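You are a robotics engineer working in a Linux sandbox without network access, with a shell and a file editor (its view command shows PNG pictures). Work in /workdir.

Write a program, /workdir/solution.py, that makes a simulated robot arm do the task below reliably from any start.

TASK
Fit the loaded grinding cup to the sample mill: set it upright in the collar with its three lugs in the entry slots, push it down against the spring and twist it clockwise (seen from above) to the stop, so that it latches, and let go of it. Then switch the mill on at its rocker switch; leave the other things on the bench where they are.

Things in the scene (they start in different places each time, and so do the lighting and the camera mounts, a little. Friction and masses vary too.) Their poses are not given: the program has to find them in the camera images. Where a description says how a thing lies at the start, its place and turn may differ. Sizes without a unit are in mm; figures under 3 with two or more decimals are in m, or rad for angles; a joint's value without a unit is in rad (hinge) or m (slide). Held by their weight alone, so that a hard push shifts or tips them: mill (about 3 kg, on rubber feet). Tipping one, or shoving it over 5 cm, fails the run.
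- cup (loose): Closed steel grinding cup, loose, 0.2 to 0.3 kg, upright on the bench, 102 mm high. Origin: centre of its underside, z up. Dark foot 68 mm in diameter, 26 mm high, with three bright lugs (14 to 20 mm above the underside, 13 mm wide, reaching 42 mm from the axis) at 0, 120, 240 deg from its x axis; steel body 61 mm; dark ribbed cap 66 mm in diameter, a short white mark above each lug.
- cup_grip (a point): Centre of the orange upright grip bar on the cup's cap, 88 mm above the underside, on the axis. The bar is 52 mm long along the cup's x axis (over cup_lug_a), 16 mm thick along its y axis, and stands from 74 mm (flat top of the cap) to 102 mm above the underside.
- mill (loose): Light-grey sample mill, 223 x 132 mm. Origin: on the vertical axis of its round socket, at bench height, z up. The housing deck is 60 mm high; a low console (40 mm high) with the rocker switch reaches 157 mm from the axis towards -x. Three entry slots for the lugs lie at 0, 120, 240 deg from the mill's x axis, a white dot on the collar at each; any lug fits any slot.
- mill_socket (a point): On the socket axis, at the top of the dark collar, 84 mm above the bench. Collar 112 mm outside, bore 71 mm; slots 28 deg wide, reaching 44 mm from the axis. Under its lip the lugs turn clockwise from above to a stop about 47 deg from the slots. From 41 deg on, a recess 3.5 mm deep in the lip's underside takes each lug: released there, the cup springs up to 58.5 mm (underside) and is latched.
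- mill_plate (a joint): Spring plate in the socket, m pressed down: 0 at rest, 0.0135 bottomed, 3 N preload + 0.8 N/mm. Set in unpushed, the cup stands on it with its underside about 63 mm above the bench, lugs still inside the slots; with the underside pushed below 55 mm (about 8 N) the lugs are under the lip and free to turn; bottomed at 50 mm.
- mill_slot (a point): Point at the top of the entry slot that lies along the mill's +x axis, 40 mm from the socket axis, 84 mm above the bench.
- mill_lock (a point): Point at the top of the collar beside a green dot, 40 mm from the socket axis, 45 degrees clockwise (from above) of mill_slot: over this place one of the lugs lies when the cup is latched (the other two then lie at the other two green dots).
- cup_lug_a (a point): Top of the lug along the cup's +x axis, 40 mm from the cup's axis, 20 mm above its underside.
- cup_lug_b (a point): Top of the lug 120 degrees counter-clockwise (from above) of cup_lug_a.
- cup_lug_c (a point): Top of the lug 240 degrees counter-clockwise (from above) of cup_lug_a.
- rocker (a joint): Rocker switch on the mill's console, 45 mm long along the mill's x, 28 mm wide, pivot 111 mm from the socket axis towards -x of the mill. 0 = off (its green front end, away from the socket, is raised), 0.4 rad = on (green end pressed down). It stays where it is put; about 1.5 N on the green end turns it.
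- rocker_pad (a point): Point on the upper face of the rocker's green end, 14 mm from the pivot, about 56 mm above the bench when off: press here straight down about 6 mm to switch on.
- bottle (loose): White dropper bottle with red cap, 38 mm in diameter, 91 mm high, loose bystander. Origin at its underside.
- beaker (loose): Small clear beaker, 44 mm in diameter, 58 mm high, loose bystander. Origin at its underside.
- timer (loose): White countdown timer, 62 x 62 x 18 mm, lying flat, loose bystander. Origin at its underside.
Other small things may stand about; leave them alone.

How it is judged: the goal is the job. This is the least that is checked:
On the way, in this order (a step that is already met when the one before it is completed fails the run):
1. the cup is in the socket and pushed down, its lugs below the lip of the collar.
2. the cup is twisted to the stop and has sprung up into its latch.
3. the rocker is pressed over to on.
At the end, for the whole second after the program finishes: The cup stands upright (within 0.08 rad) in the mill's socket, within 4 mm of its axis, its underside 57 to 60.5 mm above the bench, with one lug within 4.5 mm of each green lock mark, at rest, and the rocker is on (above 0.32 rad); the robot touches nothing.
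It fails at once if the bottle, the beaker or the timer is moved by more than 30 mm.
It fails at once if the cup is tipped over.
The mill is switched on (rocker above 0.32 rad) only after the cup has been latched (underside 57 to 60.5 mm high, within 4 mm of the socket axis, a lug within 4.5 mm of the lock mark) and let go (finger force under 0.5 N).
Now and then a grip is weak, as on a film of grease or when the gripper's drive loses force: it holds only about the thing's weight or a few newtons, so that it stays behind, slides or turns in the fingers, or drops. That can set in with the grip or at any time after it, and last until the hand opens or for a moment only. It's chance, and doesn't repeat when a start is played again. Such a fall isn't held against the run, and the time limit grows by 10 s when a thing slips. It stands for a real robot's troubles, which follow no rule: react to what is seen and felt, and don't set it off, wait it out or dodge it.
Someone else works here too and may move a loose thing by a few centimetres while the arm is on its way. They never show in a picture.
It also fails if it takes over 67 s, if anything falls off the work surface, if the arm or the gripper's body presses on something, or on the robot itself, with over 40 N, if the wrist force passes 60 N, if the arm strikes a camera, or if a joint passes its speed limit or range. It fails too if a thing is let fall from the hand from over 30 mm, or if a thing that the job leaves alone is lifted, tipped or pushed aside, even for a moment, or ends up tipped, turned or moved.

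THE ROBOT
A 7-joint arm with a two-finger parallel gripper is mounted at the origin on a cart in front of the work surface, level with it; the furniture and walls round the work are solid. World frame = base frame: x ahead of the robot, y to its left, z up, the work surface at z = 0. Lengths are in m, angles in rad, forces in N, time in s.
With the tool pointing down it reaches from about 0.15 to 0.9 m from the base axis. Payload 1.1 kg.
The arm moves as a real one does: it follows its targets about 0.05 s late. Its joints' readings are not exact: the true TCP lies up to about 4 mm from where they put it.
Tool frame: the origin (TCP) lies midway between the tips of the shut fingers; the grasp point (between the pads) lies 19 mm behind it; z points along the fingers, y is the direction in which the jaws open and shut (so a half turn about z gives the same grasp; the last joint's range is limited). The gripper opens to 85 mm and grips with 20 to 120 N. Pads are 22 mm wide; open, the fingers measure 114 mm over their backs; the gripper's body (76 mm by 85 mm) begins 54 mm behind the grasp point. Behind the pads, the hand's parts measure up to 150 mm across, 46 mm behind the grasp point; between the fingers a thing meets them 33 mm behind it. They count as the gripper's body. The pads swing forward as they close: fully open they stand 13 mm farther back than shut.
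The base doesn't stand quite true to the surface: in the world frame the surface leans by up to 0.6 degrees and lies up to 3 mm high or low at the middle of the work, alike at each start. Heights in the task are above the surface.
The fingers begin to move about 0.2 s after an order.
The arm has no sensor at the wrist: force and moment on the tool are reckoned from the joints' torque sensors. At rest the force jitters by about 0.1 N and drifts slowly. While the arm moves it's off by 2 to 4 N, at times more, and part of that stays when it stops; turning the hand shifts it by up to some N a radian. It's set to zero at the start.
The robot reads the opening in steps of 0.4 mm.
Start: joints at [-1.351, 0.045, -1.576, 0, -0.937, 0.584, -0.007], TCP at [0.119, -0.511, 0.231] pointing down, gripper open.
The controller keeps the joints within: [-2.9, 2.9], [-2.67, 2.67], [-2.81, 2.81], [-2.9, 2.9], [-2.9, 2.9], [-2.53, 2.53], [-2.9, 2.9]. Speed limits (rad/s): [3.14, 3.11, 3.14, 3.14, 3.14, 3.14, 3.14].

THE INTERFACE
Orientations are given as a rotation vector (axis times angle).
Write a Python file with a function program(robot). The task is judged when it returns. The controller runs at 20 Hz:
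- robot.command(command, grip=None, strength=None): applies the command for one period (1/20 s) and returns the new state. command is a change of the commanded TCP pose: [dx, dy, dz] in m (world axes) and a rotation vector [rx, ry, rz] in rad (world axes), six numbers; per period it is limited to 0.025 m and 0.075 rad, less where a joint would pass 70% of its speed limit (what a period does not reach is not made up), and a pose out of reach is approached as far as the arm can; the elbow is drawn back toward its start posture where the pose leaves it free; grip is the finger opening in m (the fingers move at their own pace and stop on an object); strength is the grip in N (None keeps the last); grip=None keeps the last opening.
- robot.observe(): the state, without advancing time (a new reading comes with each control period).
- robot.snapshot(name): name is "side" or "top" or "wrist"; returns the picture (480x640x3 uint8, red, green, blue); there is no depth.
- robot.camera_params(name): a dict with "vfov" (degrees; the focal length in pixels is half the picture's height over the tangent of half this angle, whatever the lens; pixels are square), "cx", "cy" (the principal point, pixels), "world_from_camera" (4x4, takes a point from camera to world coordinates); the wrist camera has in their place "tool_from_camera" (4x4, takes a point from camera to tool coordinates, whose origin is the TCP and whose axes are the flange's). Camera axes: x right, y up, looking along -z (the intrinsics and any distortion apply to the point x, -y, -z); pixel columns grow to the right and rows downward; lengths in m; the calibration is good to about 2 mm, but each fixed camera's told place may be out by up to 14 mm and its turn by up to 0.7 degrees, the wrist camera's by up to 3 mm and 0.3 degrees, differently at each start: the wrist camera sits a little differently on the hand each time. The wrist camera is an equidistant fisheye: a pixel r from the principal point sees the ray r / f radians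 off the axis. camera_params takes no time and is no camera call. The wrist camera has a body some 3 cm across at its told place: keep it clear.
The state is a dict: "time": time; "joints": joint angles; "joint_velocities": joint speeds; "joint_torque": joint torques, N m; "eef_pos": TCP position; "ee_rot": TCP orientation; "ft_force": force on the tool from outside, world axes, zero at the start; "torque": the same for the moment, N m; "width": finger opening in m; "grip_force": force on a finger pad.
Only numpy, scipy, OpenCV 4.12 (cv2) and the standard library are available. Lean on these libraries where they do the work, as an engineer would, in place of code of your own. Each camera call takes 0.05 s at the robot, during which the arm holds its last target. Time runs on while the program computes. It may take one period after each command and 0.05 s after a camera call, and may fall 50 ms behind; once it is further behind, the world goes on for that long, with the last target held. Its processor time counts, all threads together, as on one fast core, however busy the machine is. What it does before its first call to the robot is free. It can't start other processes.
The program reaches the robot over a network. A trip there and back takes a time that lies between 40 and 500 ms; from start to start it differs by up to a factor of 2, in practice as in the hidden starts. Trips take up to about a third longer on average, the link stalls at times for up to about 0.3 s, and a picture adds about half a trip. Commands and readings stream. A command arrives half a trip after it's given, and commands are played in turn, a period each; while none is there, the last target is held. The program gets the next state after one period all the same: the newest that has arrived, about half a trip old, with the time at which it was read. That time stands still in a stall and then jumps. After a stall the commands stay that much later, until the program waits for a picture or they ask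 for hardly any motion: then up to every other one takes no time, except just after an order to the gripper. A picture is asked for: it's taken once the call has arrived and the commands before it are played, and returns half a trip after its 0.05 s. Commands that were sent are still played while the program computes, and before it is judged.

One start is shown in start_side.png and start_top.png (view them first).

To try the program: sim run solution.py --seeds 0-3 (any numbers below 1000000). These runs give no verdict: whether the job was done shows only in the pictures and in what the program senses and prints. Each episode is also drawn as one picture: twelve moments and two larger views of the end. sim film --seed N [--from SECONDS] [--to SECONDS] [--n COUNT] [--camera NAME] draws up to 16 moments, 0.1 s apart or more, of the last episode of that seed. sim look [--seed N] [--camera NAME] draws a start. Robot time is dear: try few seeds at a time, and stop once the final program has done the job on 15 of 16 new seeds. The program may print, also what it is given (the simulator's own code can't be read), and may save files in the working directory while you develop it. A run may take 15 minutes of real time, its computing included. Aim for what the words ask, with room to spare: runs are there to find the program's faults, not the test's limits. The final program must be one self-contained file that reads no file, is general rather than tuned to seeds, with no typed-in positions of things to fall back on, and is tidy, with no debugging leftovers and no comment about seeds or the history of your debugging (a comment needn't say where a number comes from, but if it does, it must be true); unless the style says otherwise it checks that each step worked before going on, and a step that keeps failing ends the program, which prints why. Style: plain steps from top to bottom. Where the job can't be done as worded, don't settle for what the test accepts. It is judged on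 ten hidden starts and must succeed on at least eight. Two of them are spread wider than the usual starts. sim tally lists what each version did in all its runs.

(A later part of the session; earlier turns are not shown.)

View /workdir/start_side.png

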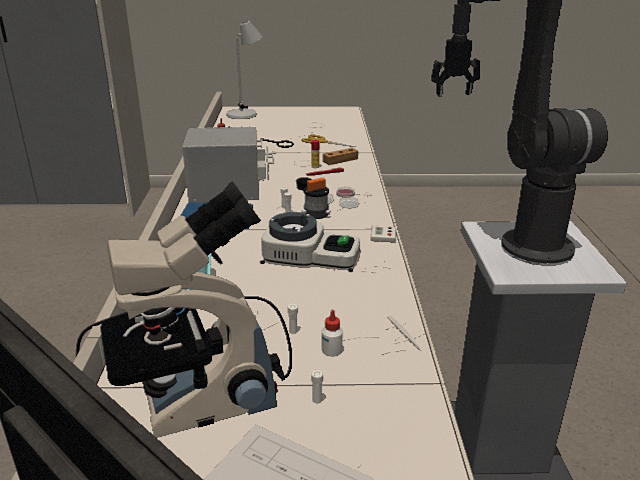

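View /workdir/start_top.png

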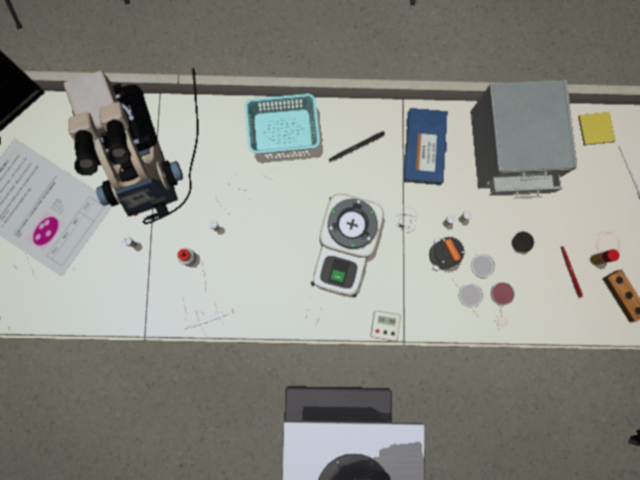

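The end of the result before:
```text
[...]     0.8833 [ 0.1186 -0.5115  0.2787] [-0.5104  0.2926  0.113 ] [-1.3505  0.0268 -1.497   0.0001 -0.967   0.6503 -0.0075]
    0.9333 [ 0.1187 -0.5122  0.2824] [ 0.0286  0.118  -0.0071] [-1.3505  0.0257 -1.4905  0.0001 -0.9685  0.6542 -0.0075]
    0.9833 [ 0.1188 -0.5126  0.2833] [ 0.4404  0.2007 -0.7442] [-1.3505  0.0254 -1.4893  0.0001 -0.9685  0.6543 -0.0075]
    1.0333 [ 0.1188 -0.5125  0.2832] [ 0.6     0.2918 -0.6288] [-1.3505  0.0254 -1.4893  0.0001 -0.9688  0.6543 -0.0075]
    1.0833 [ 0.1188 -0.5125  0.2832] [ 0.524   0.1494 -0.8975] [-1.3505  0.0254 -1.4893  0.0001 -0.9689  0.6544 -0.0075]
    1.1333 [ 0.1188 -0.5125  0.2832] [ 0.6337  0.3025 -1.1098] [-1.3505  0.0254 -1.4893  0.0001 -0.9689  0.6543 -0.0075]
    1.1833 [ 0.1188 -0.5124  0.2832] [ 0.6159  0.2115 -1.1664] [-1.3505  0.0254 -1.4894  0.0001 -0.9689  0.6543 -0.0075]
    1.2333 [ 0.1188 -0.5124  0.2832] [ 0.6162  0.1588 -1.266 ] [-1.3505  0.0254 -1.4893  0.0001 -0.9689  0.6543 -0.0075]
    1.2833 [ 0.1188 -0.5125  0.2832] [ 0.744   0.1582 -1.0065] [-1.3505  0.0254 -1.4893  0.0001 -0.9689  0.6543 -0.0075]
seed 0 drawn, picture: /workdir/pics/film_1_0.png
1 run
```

```bash
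cd /workdir; python3 -c "
import cv2,numpy as np
I=[cv2.imread(f'pics/look_{i}.png') for i in (1,3,5,8)]
I=[cv2.resize(i[150:340,140:500],None,fx=2.6,fy=2.6,interpolation=cv2.INTER_CUBIC) for i in I]
cv2.imwrite('m.png',np.vstack([np.hstack(I[0:2]),np.hstack(I[2:4])]))
for i in range(1,9):
  im=cv2.imread(f'pics/look_{i}.png');h=cv2.cvtColor(im,cv2.COLOR_BGR2HSV)
  for nm,lo,hi in (('or',(5,150,110),(22,255,255)),('gr',(45,110,60),(80,255,255))):
    n,l,st,c=cv2.connectedComponentsWithStats(cv2.inRange(h,lo,hi))
    print(i,nm,[(c[k].round().tolist(),int(st[k,4]),np.median(h[l==k],0).tolist()) for k in range(1,n) if st[k,4]>25])
"
```

View /workdir/m.png

```text
1 or [([432.0, 146.0], 49, [12.0, 168.0, 156.0]), ([230.0, 275.0], 185, [10.0, 203.0, 198.0]), ([635.0, 275.0], 89, [14.0, 156.0, 137.0])]
1 gr [([327.0, 262.0], 132, [66.0, 173.0, 110.0])]
2 or [([420.0, 132.0], 58, [13.0, 166.0, 162.0]), ([630.0, 261.0], 365, [14.0, 161.0, 143.0]), ([157.0, 293.0], 187, [10.0, 213.0, 198.0])]
2 gr [([288.0, 300.0], 136, [65.0, 176.0, 119.0])]
3 or [([421.0, 135.0], 67, [12.0, 164.0, 162.0]), ([207.0, 251.0], 165, [11.0, 195.0, 204.0]), ([631.0, 261.0], 338, [14.0, 158.0, 145.0])]
3 gr [([265.0, 262.0], 123, [65.0, 173.0, 111.0])]
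4 or [([426.0, 135.0], 46, [12.0, 164.0, 159.0]), ([260.0, 212.0], 168, [10.0, 202.5, 197.5]), ([633.0, 253.0], 35, [14.0, 154.0, 135.0]), ([632.0, 268.0], 106, [14.0, 156.0, 135.5])]
4 gr [([329.0, 291.0], 143, [66.0, 172.0, 126.0])]
5 or [([419.0, 150.0], 30, [12.0, 162.0, 137.0]), ([194.0, 265.0], 174, [13.0, 204.0, 192.5]), ([632.0, 275.0], 285, [15.0, 158.0, 163.0])]
5 gr [([318.0, 276.0], 147, [66.0, 175.0, 134.0])]
6 or [([630.0, 272.0], 411, [14.0, 160.0, 172.0]), ([409.0, 274.0], 174, [14.0, 196.0, 195.0])]
6 gr [([314.0, 258.0], 146, [66.0, 171.0, 138.5])]
7 or [([435.0, 276.0], 152, [12.0, 161.0, 201.0])]
7 gr [([316.0, 281.0], 105, [67.0, 138.0, 160.0])]
8 or [([415.0, 133.0], 37, [12.0, 161.0, 144.0]), ([190.0, 249.0], 181, [11.0, 205.0, 194.0]), ([628.0, 270.0], 452, [14.0, 157.0, 149.0])]
8 gr [([285.0, 291.0], 155, [67.0, 174.0, 138.0])]
```

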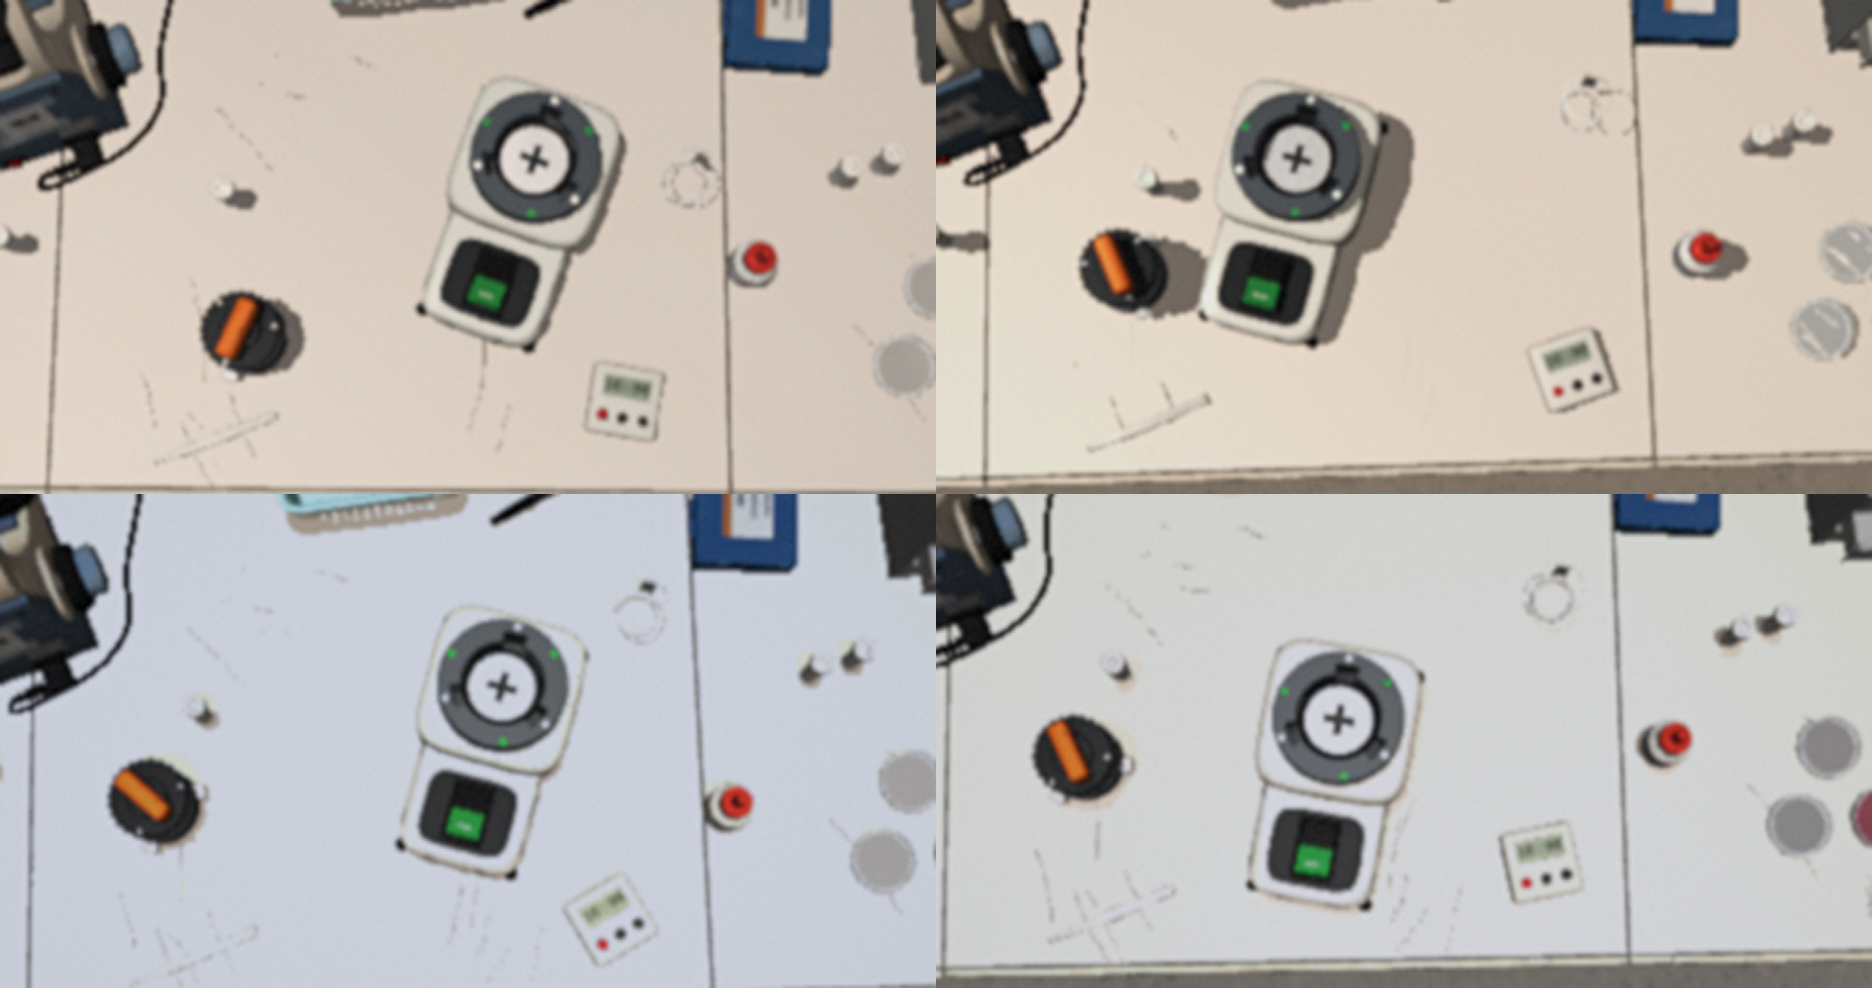

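```bash
cd /workdir; cat > dev/p1.py <<'E'
import numpy as np, cv2, pickle, time
from scipy.spatial.transform import Rotation as R
np.set_printoptions(precision=4,suppress=True,linewidth=150)
def down(yaw): return R.from_euler('z',yaw)*R.from_euler('x',np.pi)
def plan(img,cam,z,c,half,res):
    T=np.array(cam['world_from_camera']); f=240/np.tan(np.radians(cam['vfov'])/2)
    g=np.arange(-half,half,res); X,Y=np.meshgrid(c[0]+g,c[1]+g,indexing='ij')
    P=(np.stack([X,Y,0*X+z],-1)-T[:3,3])@T[:3,:3]
    u=cam['cx']+f*P[...,0]/-P[...,2]; v=cam['cy']-f*P[...,1]/-P[...,2]
    return cv2.remap(img,u.astype('f4'),v.astype('f4'),cv2.INTER_LINEAR),X,Y
def program(robot):
    log=[];pics=[]
    s=robot.observe(); st={'p':np.array(s['eef_pos']),'r':R.from_rotvec(s['ee_rot'])}
    def step(p,r,**k):
        s=robot.command(np.r_[p-st['p'],(r*st['r'].inv()).as_rotvec()],**k); st['p']=p;st['r']=r
        log.append((p,r.as_rotvec(),s)); return s
    def move(p,yaw,v=0.35,w=1.1,wait=12):
        p0,r0=st['p'],st['r']; p=np.array(p,float); rv=(down(yaw)*r0.inv()).as_rotvec()
        n=int(max(6,1.57*20*max(np.linalg.norm(p-p0)/v,np.linalg.norm(rv)/w)))
        for i in range(1,n+1):
            a=.5-.5*np.cos(np.pi*i/n); step(p0+a*(p-p0),R.from_rotvec(a*rv)*r0)
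        for i in range(wait): s=step(st['p'],st['r'])
        s=robot.observe()
        print(round(s['time'],2),p,(s['eef_pos']-p)*1e3,np.degrees((R.from_rotvec(s['ee_rot'])*st['r'].inv()).as_rotvec()),s['ft_force'],s['joints'])
    def snap(n):
        im=robot.snapshot('wrist'); pics.append((n,im,robot.observe()))
    top=robot.snapshot('top'); cam=robot.camera_params('top')
    im,X,Y=plan(top,cam,.1,(.55,.1),.42,.002); h=cv2.cvtColor(im,cv2.COLOR_RGB2HSV)
    def big(m):
        n,l,a,c=cv2.connectedComponentsWithStats(m);k=1+np.argmax(a[1:,4]);return np.array([X[l==k].mean(),Y[l==k].mean()])
    cup=big(cv2.inRange(h,(5,150,150),(22,255,255)))
    im,X,Y=plan(top,cam,.055,(.55,.1),.42,.002); h=cv2.cvtColor(im,cv2.COLOR_RGB2HSV)
    rock=big(cv2.inRange(h,(50,110,60),(80,255,255)))
    print(cup,rock)
    m=rock+[.12,0]
    move([.35,-.3,.25],-.7,wait=0)
    move([*m,.22],0);snap('m22')
    move([*m,.16],0);snap('m16')
    move([*m,.16],-.8);snap('m16a')
    move([*m,.16],.8);snap('m16b')
    move([*m,.11],0);snap('m11')
    move([*rock,.13],0);snap('r13')
    move([*rock,.2],0,wait=0)
    move([*cup,.2],0);snap('c20')
    move([*cup,.13],0);snap('c13')
    move([*cup,.13],1.2);snap('c13a')
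    for i in range(25): s=step(st['p'],st['r'],grip=0.)
    snap('closed')
    pickle.dump(dict(log=log,pics=pics,top=top,cams={c:robot.camera_params(c) for c in('top','wrist')},cup=cup,rock=rock),open(f'dev/p1_{int(cup[1]*1e4)}.pkl','wb'))
E
sim run dev/p1.py --seeds 0; sim run dev/p1.py --seeds 6; ls dev
```

```text
seed 0: ran (21.87 s)
  peaks (forces smoothed over 0.04 s; joint_speed as a share of its limit): {'wrist_N': 3.04, 'joint_speed': 0.35}
  printed:
    [0.4746 0.3122] [0.5089 0.1023]
    1.53 [ 0.35 -0.3   0.25] [-4.8759 -3.0214  0.3571] [-0.2082 -0.2461 -0.547 ] [-3.4922  0.3754 -0.1353] [-0.7292 -0.1237 -1.6923  0.0001 -1.0017  0.5657 -0.0196]
    4.28 [0.6289 0.1023 0.22  ] [ 0.0732 -0.0399  0.4509] [ 0.0143 -0.0602  0.0135] [-5.2545 -1.8675 -1.6971] [ 0.155   0.3085 -1.3101  0.0001 -0.8501  0.6719  0.1547]
    5.35 [0.6289 0.1023 0.16  ] [-0.369  -0.2975 -0.6325] [-0.0292  0.0406  0.02  ] [-5.715  -1.6148 -1.2451] [ 0.155   0.3448 -1.3901 -0.0004 -0.8123  0.5951  0.1547]
    7.2 [0.6289 0.1023 0.16  ] [ 0.4448 -0.486   0.971 ] [-0.0488 -0.1173 -0.0071] [-3.2094  1.9277 -0.9107] [ 0.155   0.3434 -1.3885 -0.0012 -0.813   0.5947  0.9553]
    10.22 [0.6289 0.1023 0.16  ] [ 0.1732 -0.5993  0.8874] [ 0.0138 -0.0735  0.0122] [-4.7899 -6.6079 -0.5873] [ 0.1541  0.3435 -1.3885  0.     -0.814   0.5943 -0.6461]
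    12.1 [0.6289 0.1023 0.11  ] [ 0.0972 -0.4398  0.9498] [ 0.0459 -0.0726 -0.0451] [-3.5494 -1.6925 -1.1473] [ 0.154   0.3838 -1.4421  0.0006 -0.7802  0.5341  0.1547]
    13.38 [0.5089 0.1023 0.13  ] [ 0.1898 -0.4968 -0.0462] [ 0.0079 -0.0797 -0.0255] [-4.9301 -3.2144 -0.2465] [ 0.1899  0.1038 -1.7275 -0.0001 -0.864   0.445   0.1904]
    13.85 [0.5089 0.1023 0.2   ] [ -2.4672  -0.9046 -30.1028] [-0.1205  0.5467 -0.0083] [-5.9142 -0.8573  1.0647] [ 0.1902  0.0721 -1.6744 -0.0003 -0.9027  0.5021  0.1904]
    15.4 [0.4746 0.3122 0.2   ] [-0.1563 -0.4998  0.6431] [-0.0237 -0.0649  0.0037] [-5.095  -2.9915 -0.6809] [ 0.575   0.1596 -1.5193 -0.001  -0.8862  0.5758  0.5751]
    16.4 [0.4746 0.3122 0.13  ] [-0.4834 -0.8049 -0.5296] [-0.0882  0.0363  0.0021] [-6.2509 -1.3676 -0.292 ] [ 0.5749  0.2142 -1.6074 -0.001  -0.833   0.4883  0.5751]
    18.97 [0.4746 0.3122 0.13  ] [ 0.3195 -0.4204  0.7914] [ 0.0679 -0.0751  0.0061] [-3.5388 -7.5685 -0.6193] [ 0.5738  0.2126 -1.6066  0.0003 -0.833   0.4877 -0.6264]
seed 0 drawn, picture: /workdir/pics/film_2_0.png
1 run
seed 6: ran (22.01 s, 0.12 s of it while the program computed)
  peaks (forces smoothed over 0.04 s; joint_speed as a share of its limit): {'wrist_N': 3.51, 'joint_speed': 0.35}
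  printed:
    [ 0.4519 -0.1619] [0.4375 0.1002]
    1.57 [ 0.35 -0.3   0.25] [-25.488  -23.6751  -3.1308] [-0.1301 -0.1022 -3.9992] [-2.0371  0.6281 -0.5442] [-0.7923 -0.1219 -1.6976 -0.0004 -1.0018  0.5613 -0.0225]
    4.17 [0.5575 0.1002 0.22  ] [-0.1397 -0.3322  0.4814] [-0.0194 -0.0477  0.0089] [-4.1587 -1.2958 -1.0685] [ 0.1707  0.145  -1.4946 -0.0005 -0.8995  0.6018  0.1705]
    5.26 [0.5575 0.1002 0.16  ] [-0.4428 -0.3707 -0.6292] [-0.0354  0.0522  0.0196] [-4.9095 -0.9653 -0.0749] [ 0.1707  0.1854 -1.5767 -0.0005 -0.8563  0.5242  0.1704]
    7.12 [0.5575 0.1002 0.16  ] [ 0.5236 -0.2081  1.0079] [-0.0037 -0.1362 -0.0208] [-3.0023 -0.1078 -1.3129] [ 0.1707  0.1837 -1.5752 -0.0005 -0.8563  0.524   0.9711]
    10.13 [0.5575 0.1002 0.16  ] [ 0.2952 -0.7809  0.9635] [-0.0118 -0.092   0.0212] [-3.2056 -3.411   0.0629] [ 0.1697  0.1837 -1.5752 -0.0005 -0.8571  0.5239 -0.6305]
    11.99 [0.5575 0.1002 0.11  ] [ 0.1192 -0.4766  1.0009] [ 0.0462 -0.0809 -0.0541] [-3.5077 -0.9313  0.5471] [ 0.1696  0.228  -1.6314  0.0006 -0.8179  0.4628  0.1704]
    13.28 [0.4375 0.1002 0.13  ] [-0.3629 -0.1395 -0.2887] [ 0.0055 -0.0441  0.0234] [-3.0826 -0.6047 -0.6117] [ 0.2163 -0.0612 -1.8905 -0.0001 -0.9124  0.399   0.2159]
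    13.74 [0.4375 0.1002 0.2   ] [ -2.675   -0.742  -33.0076] [-0.1455  0.5834  0.0261] [-2.6014 -0.8119 -1.3239] [ 0.2163 -0.0914 -1.8367 -0.0003 -0.9526  0.4543  0.2159]
    15.5 [ 0.4519 -0.1619  0.2   ] [-0.3686 -0.2805  0.4409] [-0.031  -0.0223  0.0394] [-2.5656 -0.581   0.9771] [-0.3526 -0.0447 -1.7248 -0.0004 -0.9492  0.5117 -0.3532]
    16.56 [ 0.4519 -0.1619  0.13  ] [-0.2636 -0.0279  0.0847] [0.0391 0.0017 0.0184] [-4.1966 -0.7216  1.1101] [-0.3529  0.0133 -1.8194  0.0007 -0.8874  0.4217 -0.3534]
    19.02 [ 0.4519 -0.1619  0.13  ] [ 0.6888 -0.6918  1.0445] [ 0.0132 -0.173   0.0091] [-4.0264 -3.5343  0.0544] [-0.354   0.0124 -1.8184  0.0013 -0.8865  0.4215 -1.5545]
seed 6 drawn, picture: /workdir/pics/film_3_6.png
1 run
p0.py
p1.py
p1_-1618.pkl
p1_3121.pkl
```

```bash
cd /workdir; python3 -c "
import cv2,numpy as np,pickle
for k,f in enumerate(('3121','-1618')):
  d=pickle.load(open(f'dev/p1_{f}.pkl','rb'))
  I=[p[1][...,::-1] for p in d['pics']]; I=I[1:]
  cv2.imwrite(f'm{k}.png',np.vstack([np.hstack(I[0:3]),np.hstack(I[3:6]),np.hstack(I[6:9])]))
  print(d['cams']['wrist'])
"
```

View /workdir/m0.png

View /workdir/m1.png

```text
{'vfov': 65.70646984690485, 'cx': 326.10227844483853, 'cy': 239.85645635206274, 'tool_from_camera': array([[ 4.36302398e-04,  9.60121945e-01,  2.79581223e-01,
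         7.05652787e-02],
       [ 9.99999887e-01, -4.72195954e-04,  6.10318131e-05,
        -1.09320801e-02],
       [ 1.90615105e-04,  2.79581165e-01, -9.60122042e-01,
        -1.41162337e-01],
       [ 0.00000000e+00,  0.00000000e+00,  0.00000000e+00,
         1.00000000e+00]])}
{'vfov': 65.70646984690485, 'cx': 326.10227844483853, 'cy': 239.85645635206274, 'tool_from_camera': array([[ 4.36302398e-04,  9.60121945e-01,  2.79581223e-01,
         7.05662063e-02],
       [ 9.99999887e-01, -4.72195954e-04,  6.10318131e-05,
        -1.09357039e-02],
       [ 1.90615105e-04,  2.79581165e-01, -9.60122042e-01,
        -1.41160587e-01],
       [ 0.00000000e+00,  0.00000000e+00,  0.00000000e+00,
         1.00000000e+00]])}
```

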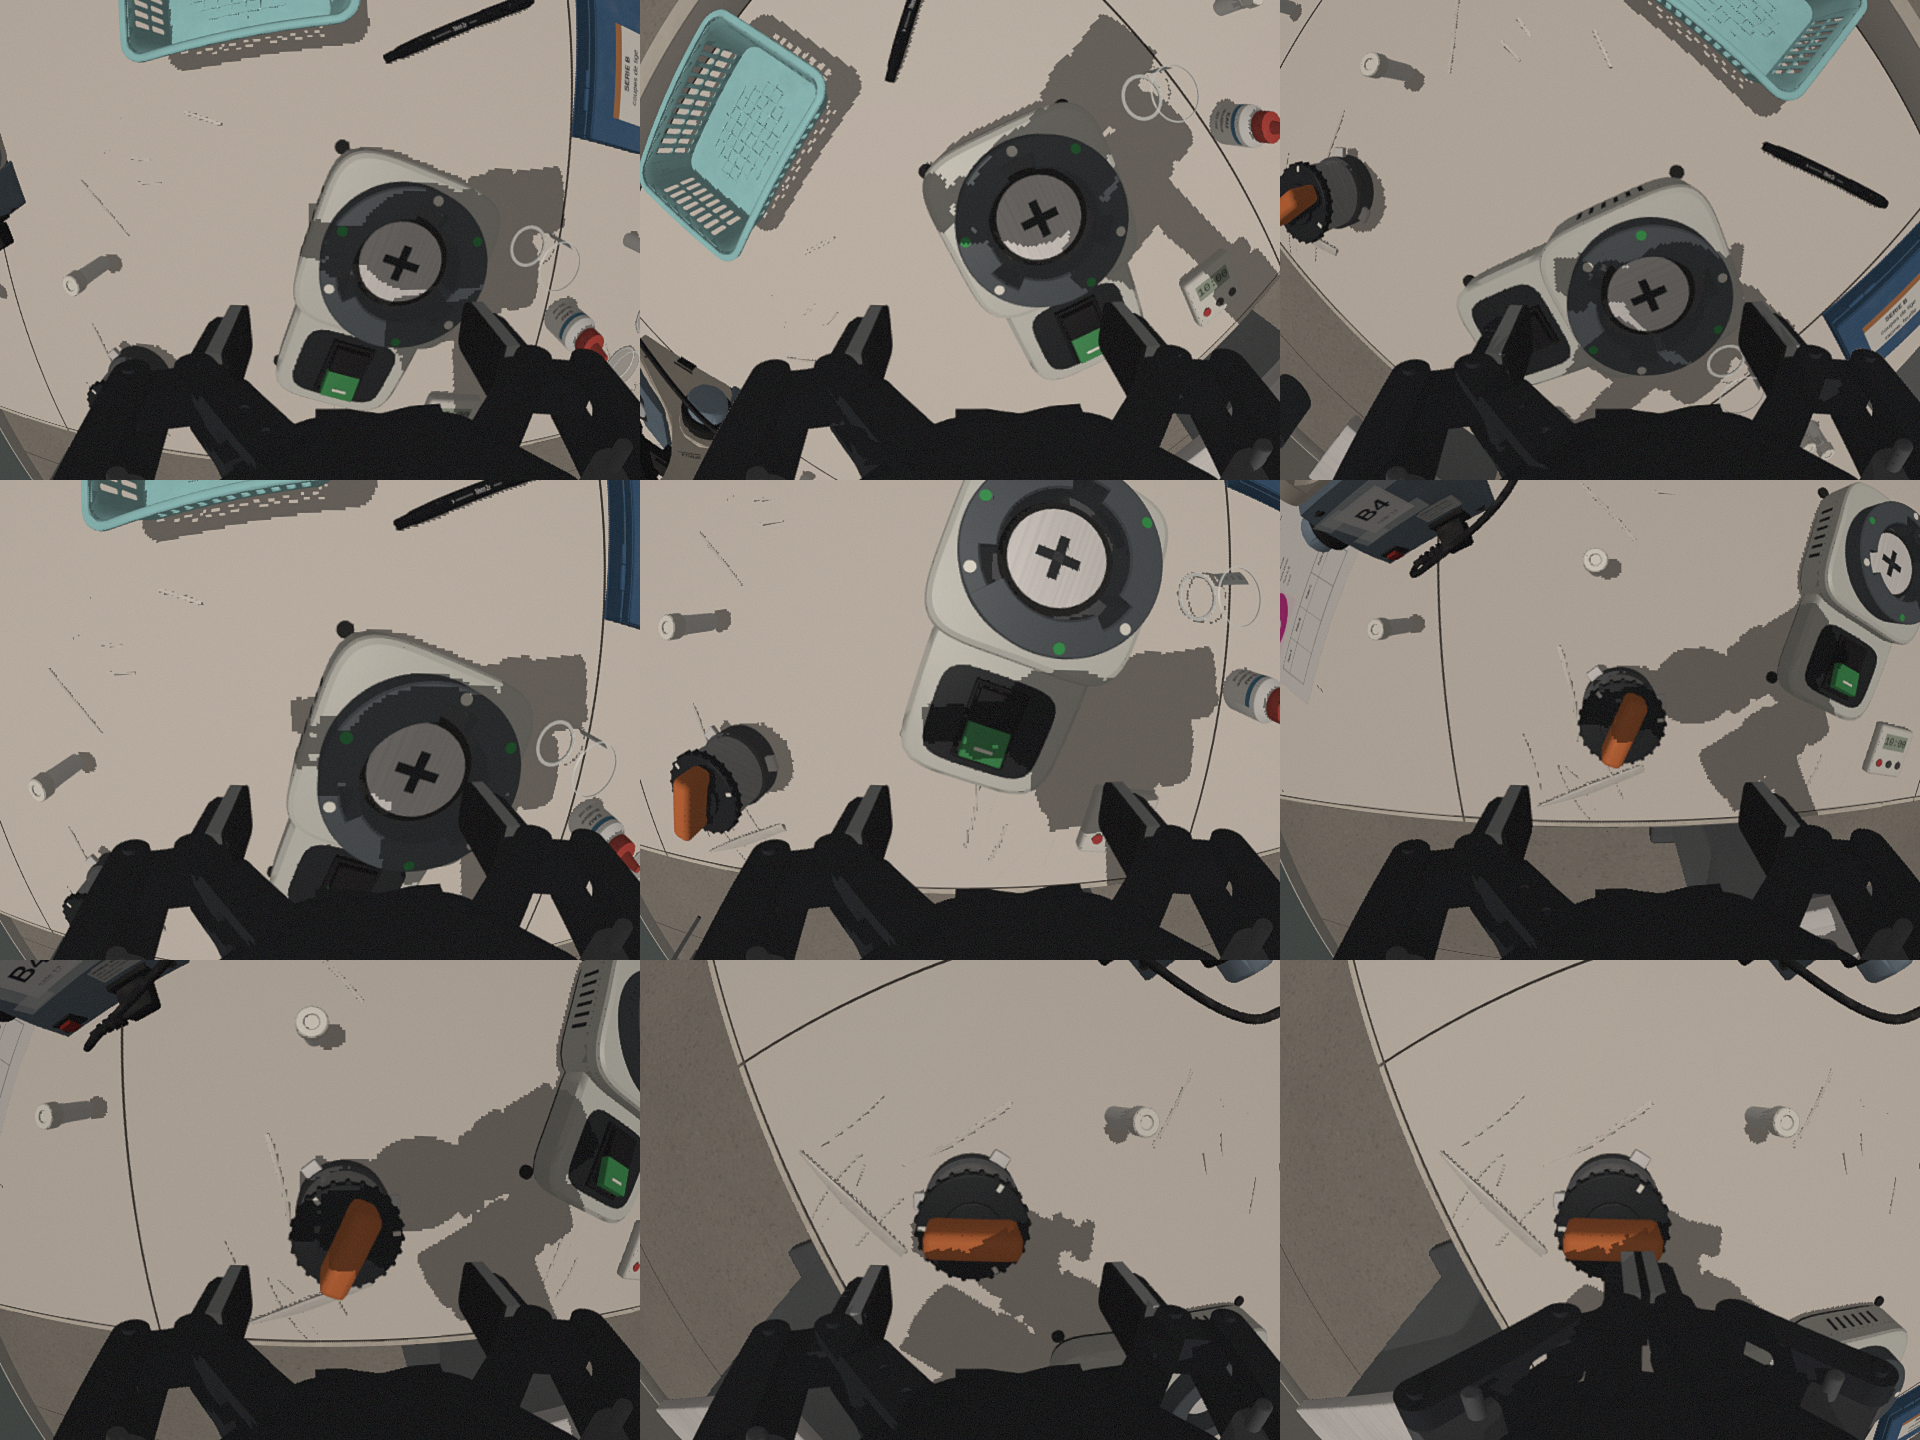

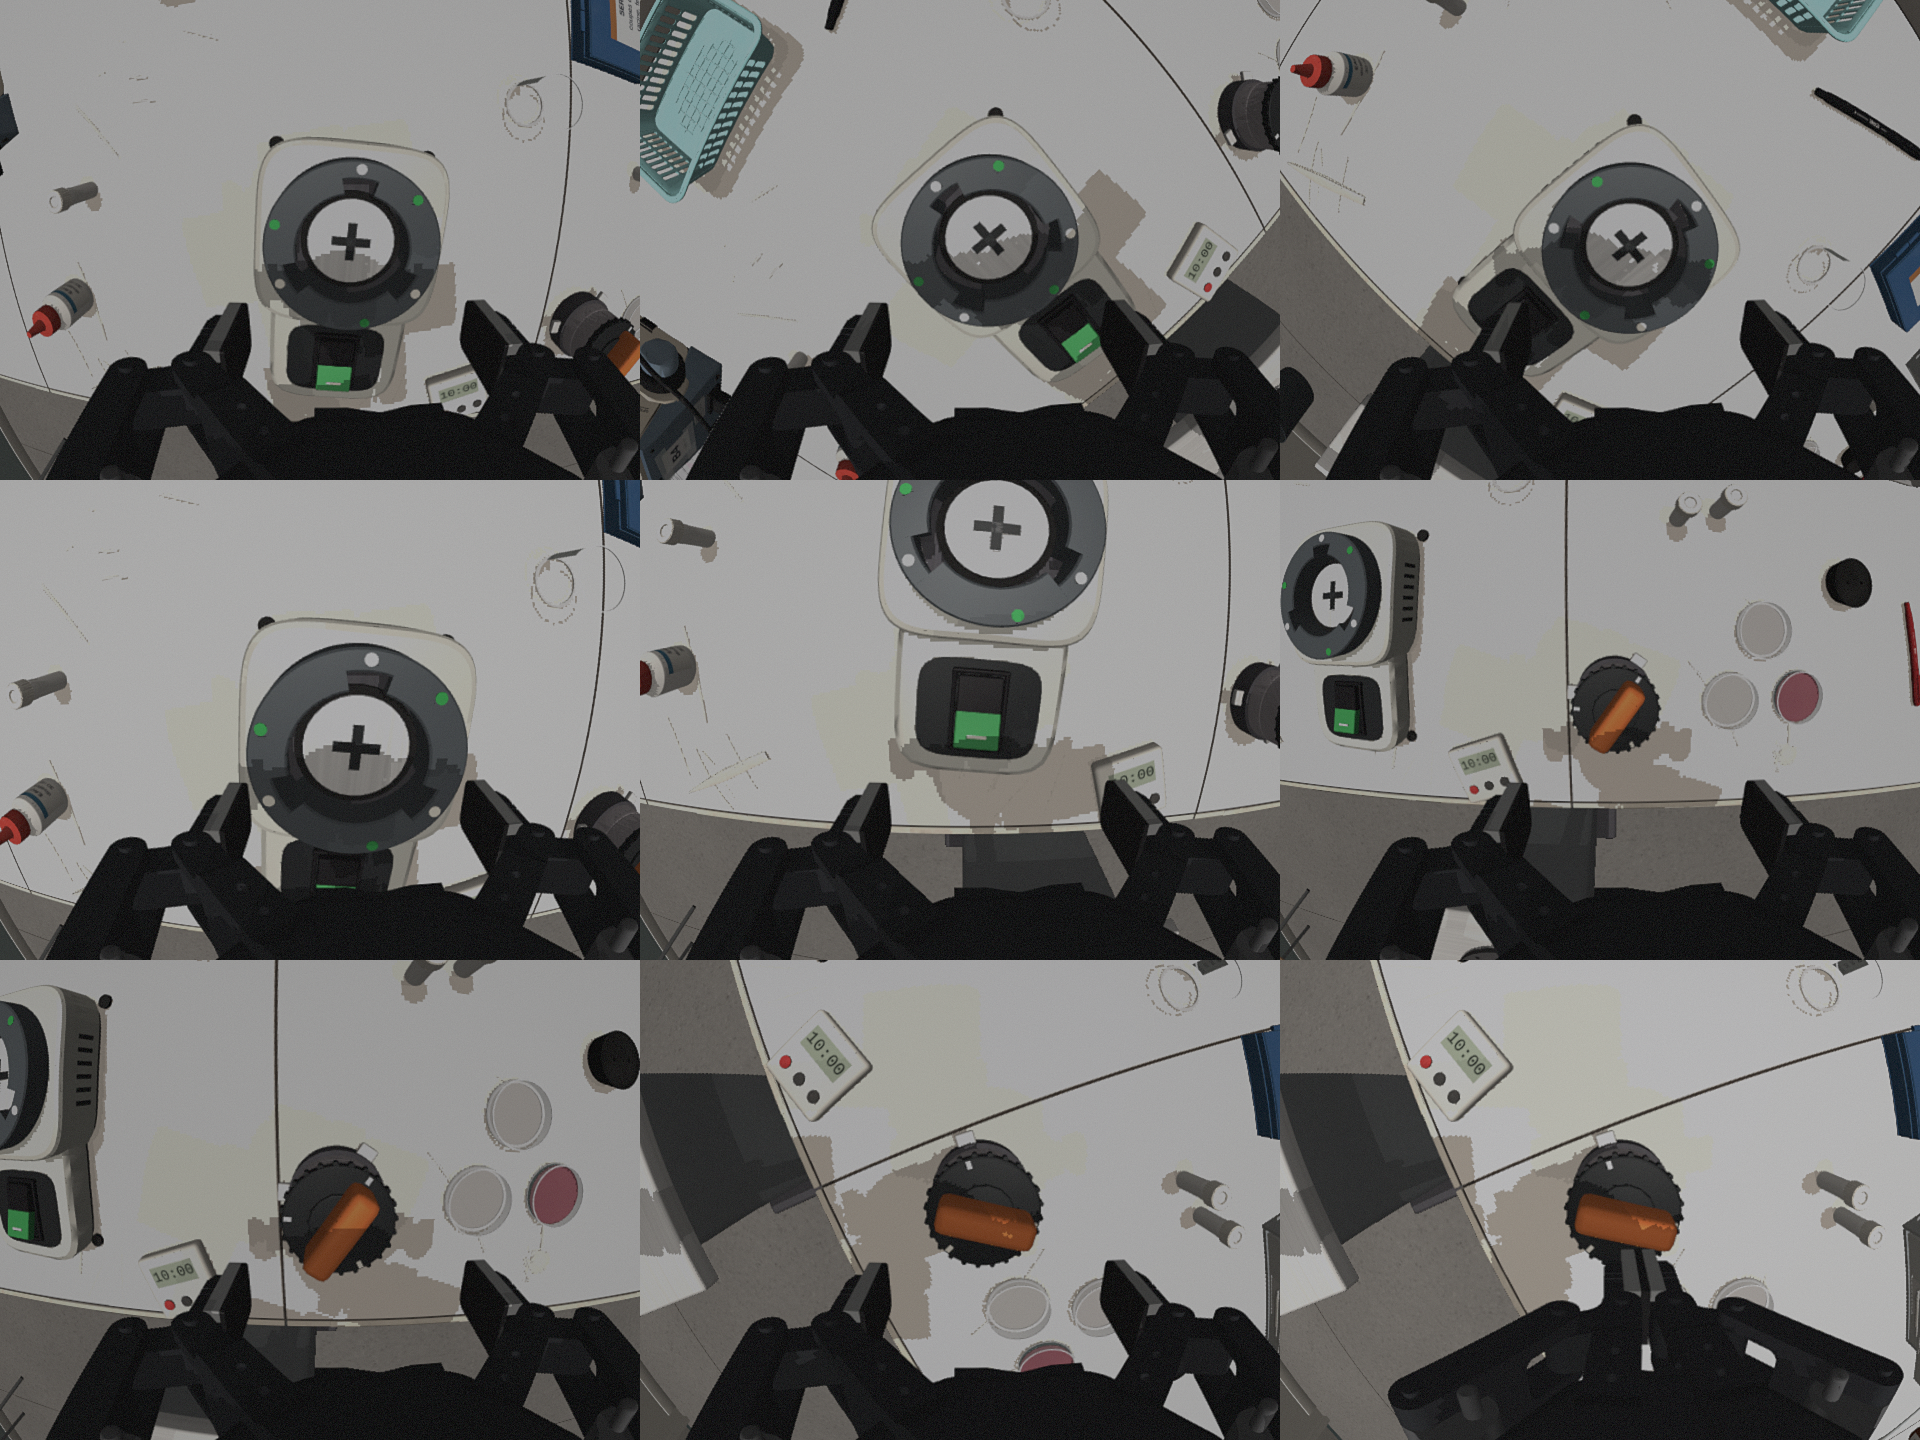

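```bash
cd /workdir; cat > dev/v.py <<'E'
import numpy as np, cv2, pickle
from scipy.spatial.transform import Rotation as R
def pose(s):
    T=np.eye(4);T[:3,:3]=R.from_rotvec(s['ee_rot']).as_matrix();T[:3,3]=s['eef_pos'];return T
def proj(P,T,cam):
    f=240/np.tan(np.radians(cam['vfov'])/2); Q=(P-T[:3,3])@T[:3,:3]
    r=np.hypot(Q[...,0],Q[...,1])+1e-12; k=f*np.arctan2(r,-Q[...,2])/r
    return np.stack([cam['cx']+k*Q[...,0],cam['cy']-k*Q[...,1]],-1)
def plan(img,T,cam,z,c,half,res):
    g=np.arange(-half,half,res); X,Y=np.meshgrid(c[0]-g,c[1]-g,indexing='ij')
    uv=proj(np.stack([X,Y,0*X+z],-1),T,cam).astype('f4')
    return cv2.remap(img,uv[...,0],uv[...,1],cv2.INTER_CUBIC)
E
python3 -c "
import sys;sys.path.insert(0,'dev')
from v import *
rows=[]
for f in ('3121','-1618'):
  d=pickle.load(open(f'dev/p1_{f}.pkl','rb'));cam=d['cams']['wrist'];P={n:(i,pose(s)@cam['tool_from_camera']) for n,i,s in d['pics']}
  r=[plan(*P['m16'],cam,.084,d['rock']+[.11,-.01],.08,.16/480),plan(*P['r13'],cam,.054,d['rock'],.06,.12/480)]+[plan(*P[n],cam,.074,d['cup'],.06,.12/480) for n in('c13','c13a')]
  rows.append(np.hstack([x[:480,:480] for x in r]))
cv2.imwrite('m.png',(255*(np.vstack(rows)[...,::-1]/255)**.7).astype('u1'))
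"
```

View /workdir/m.png

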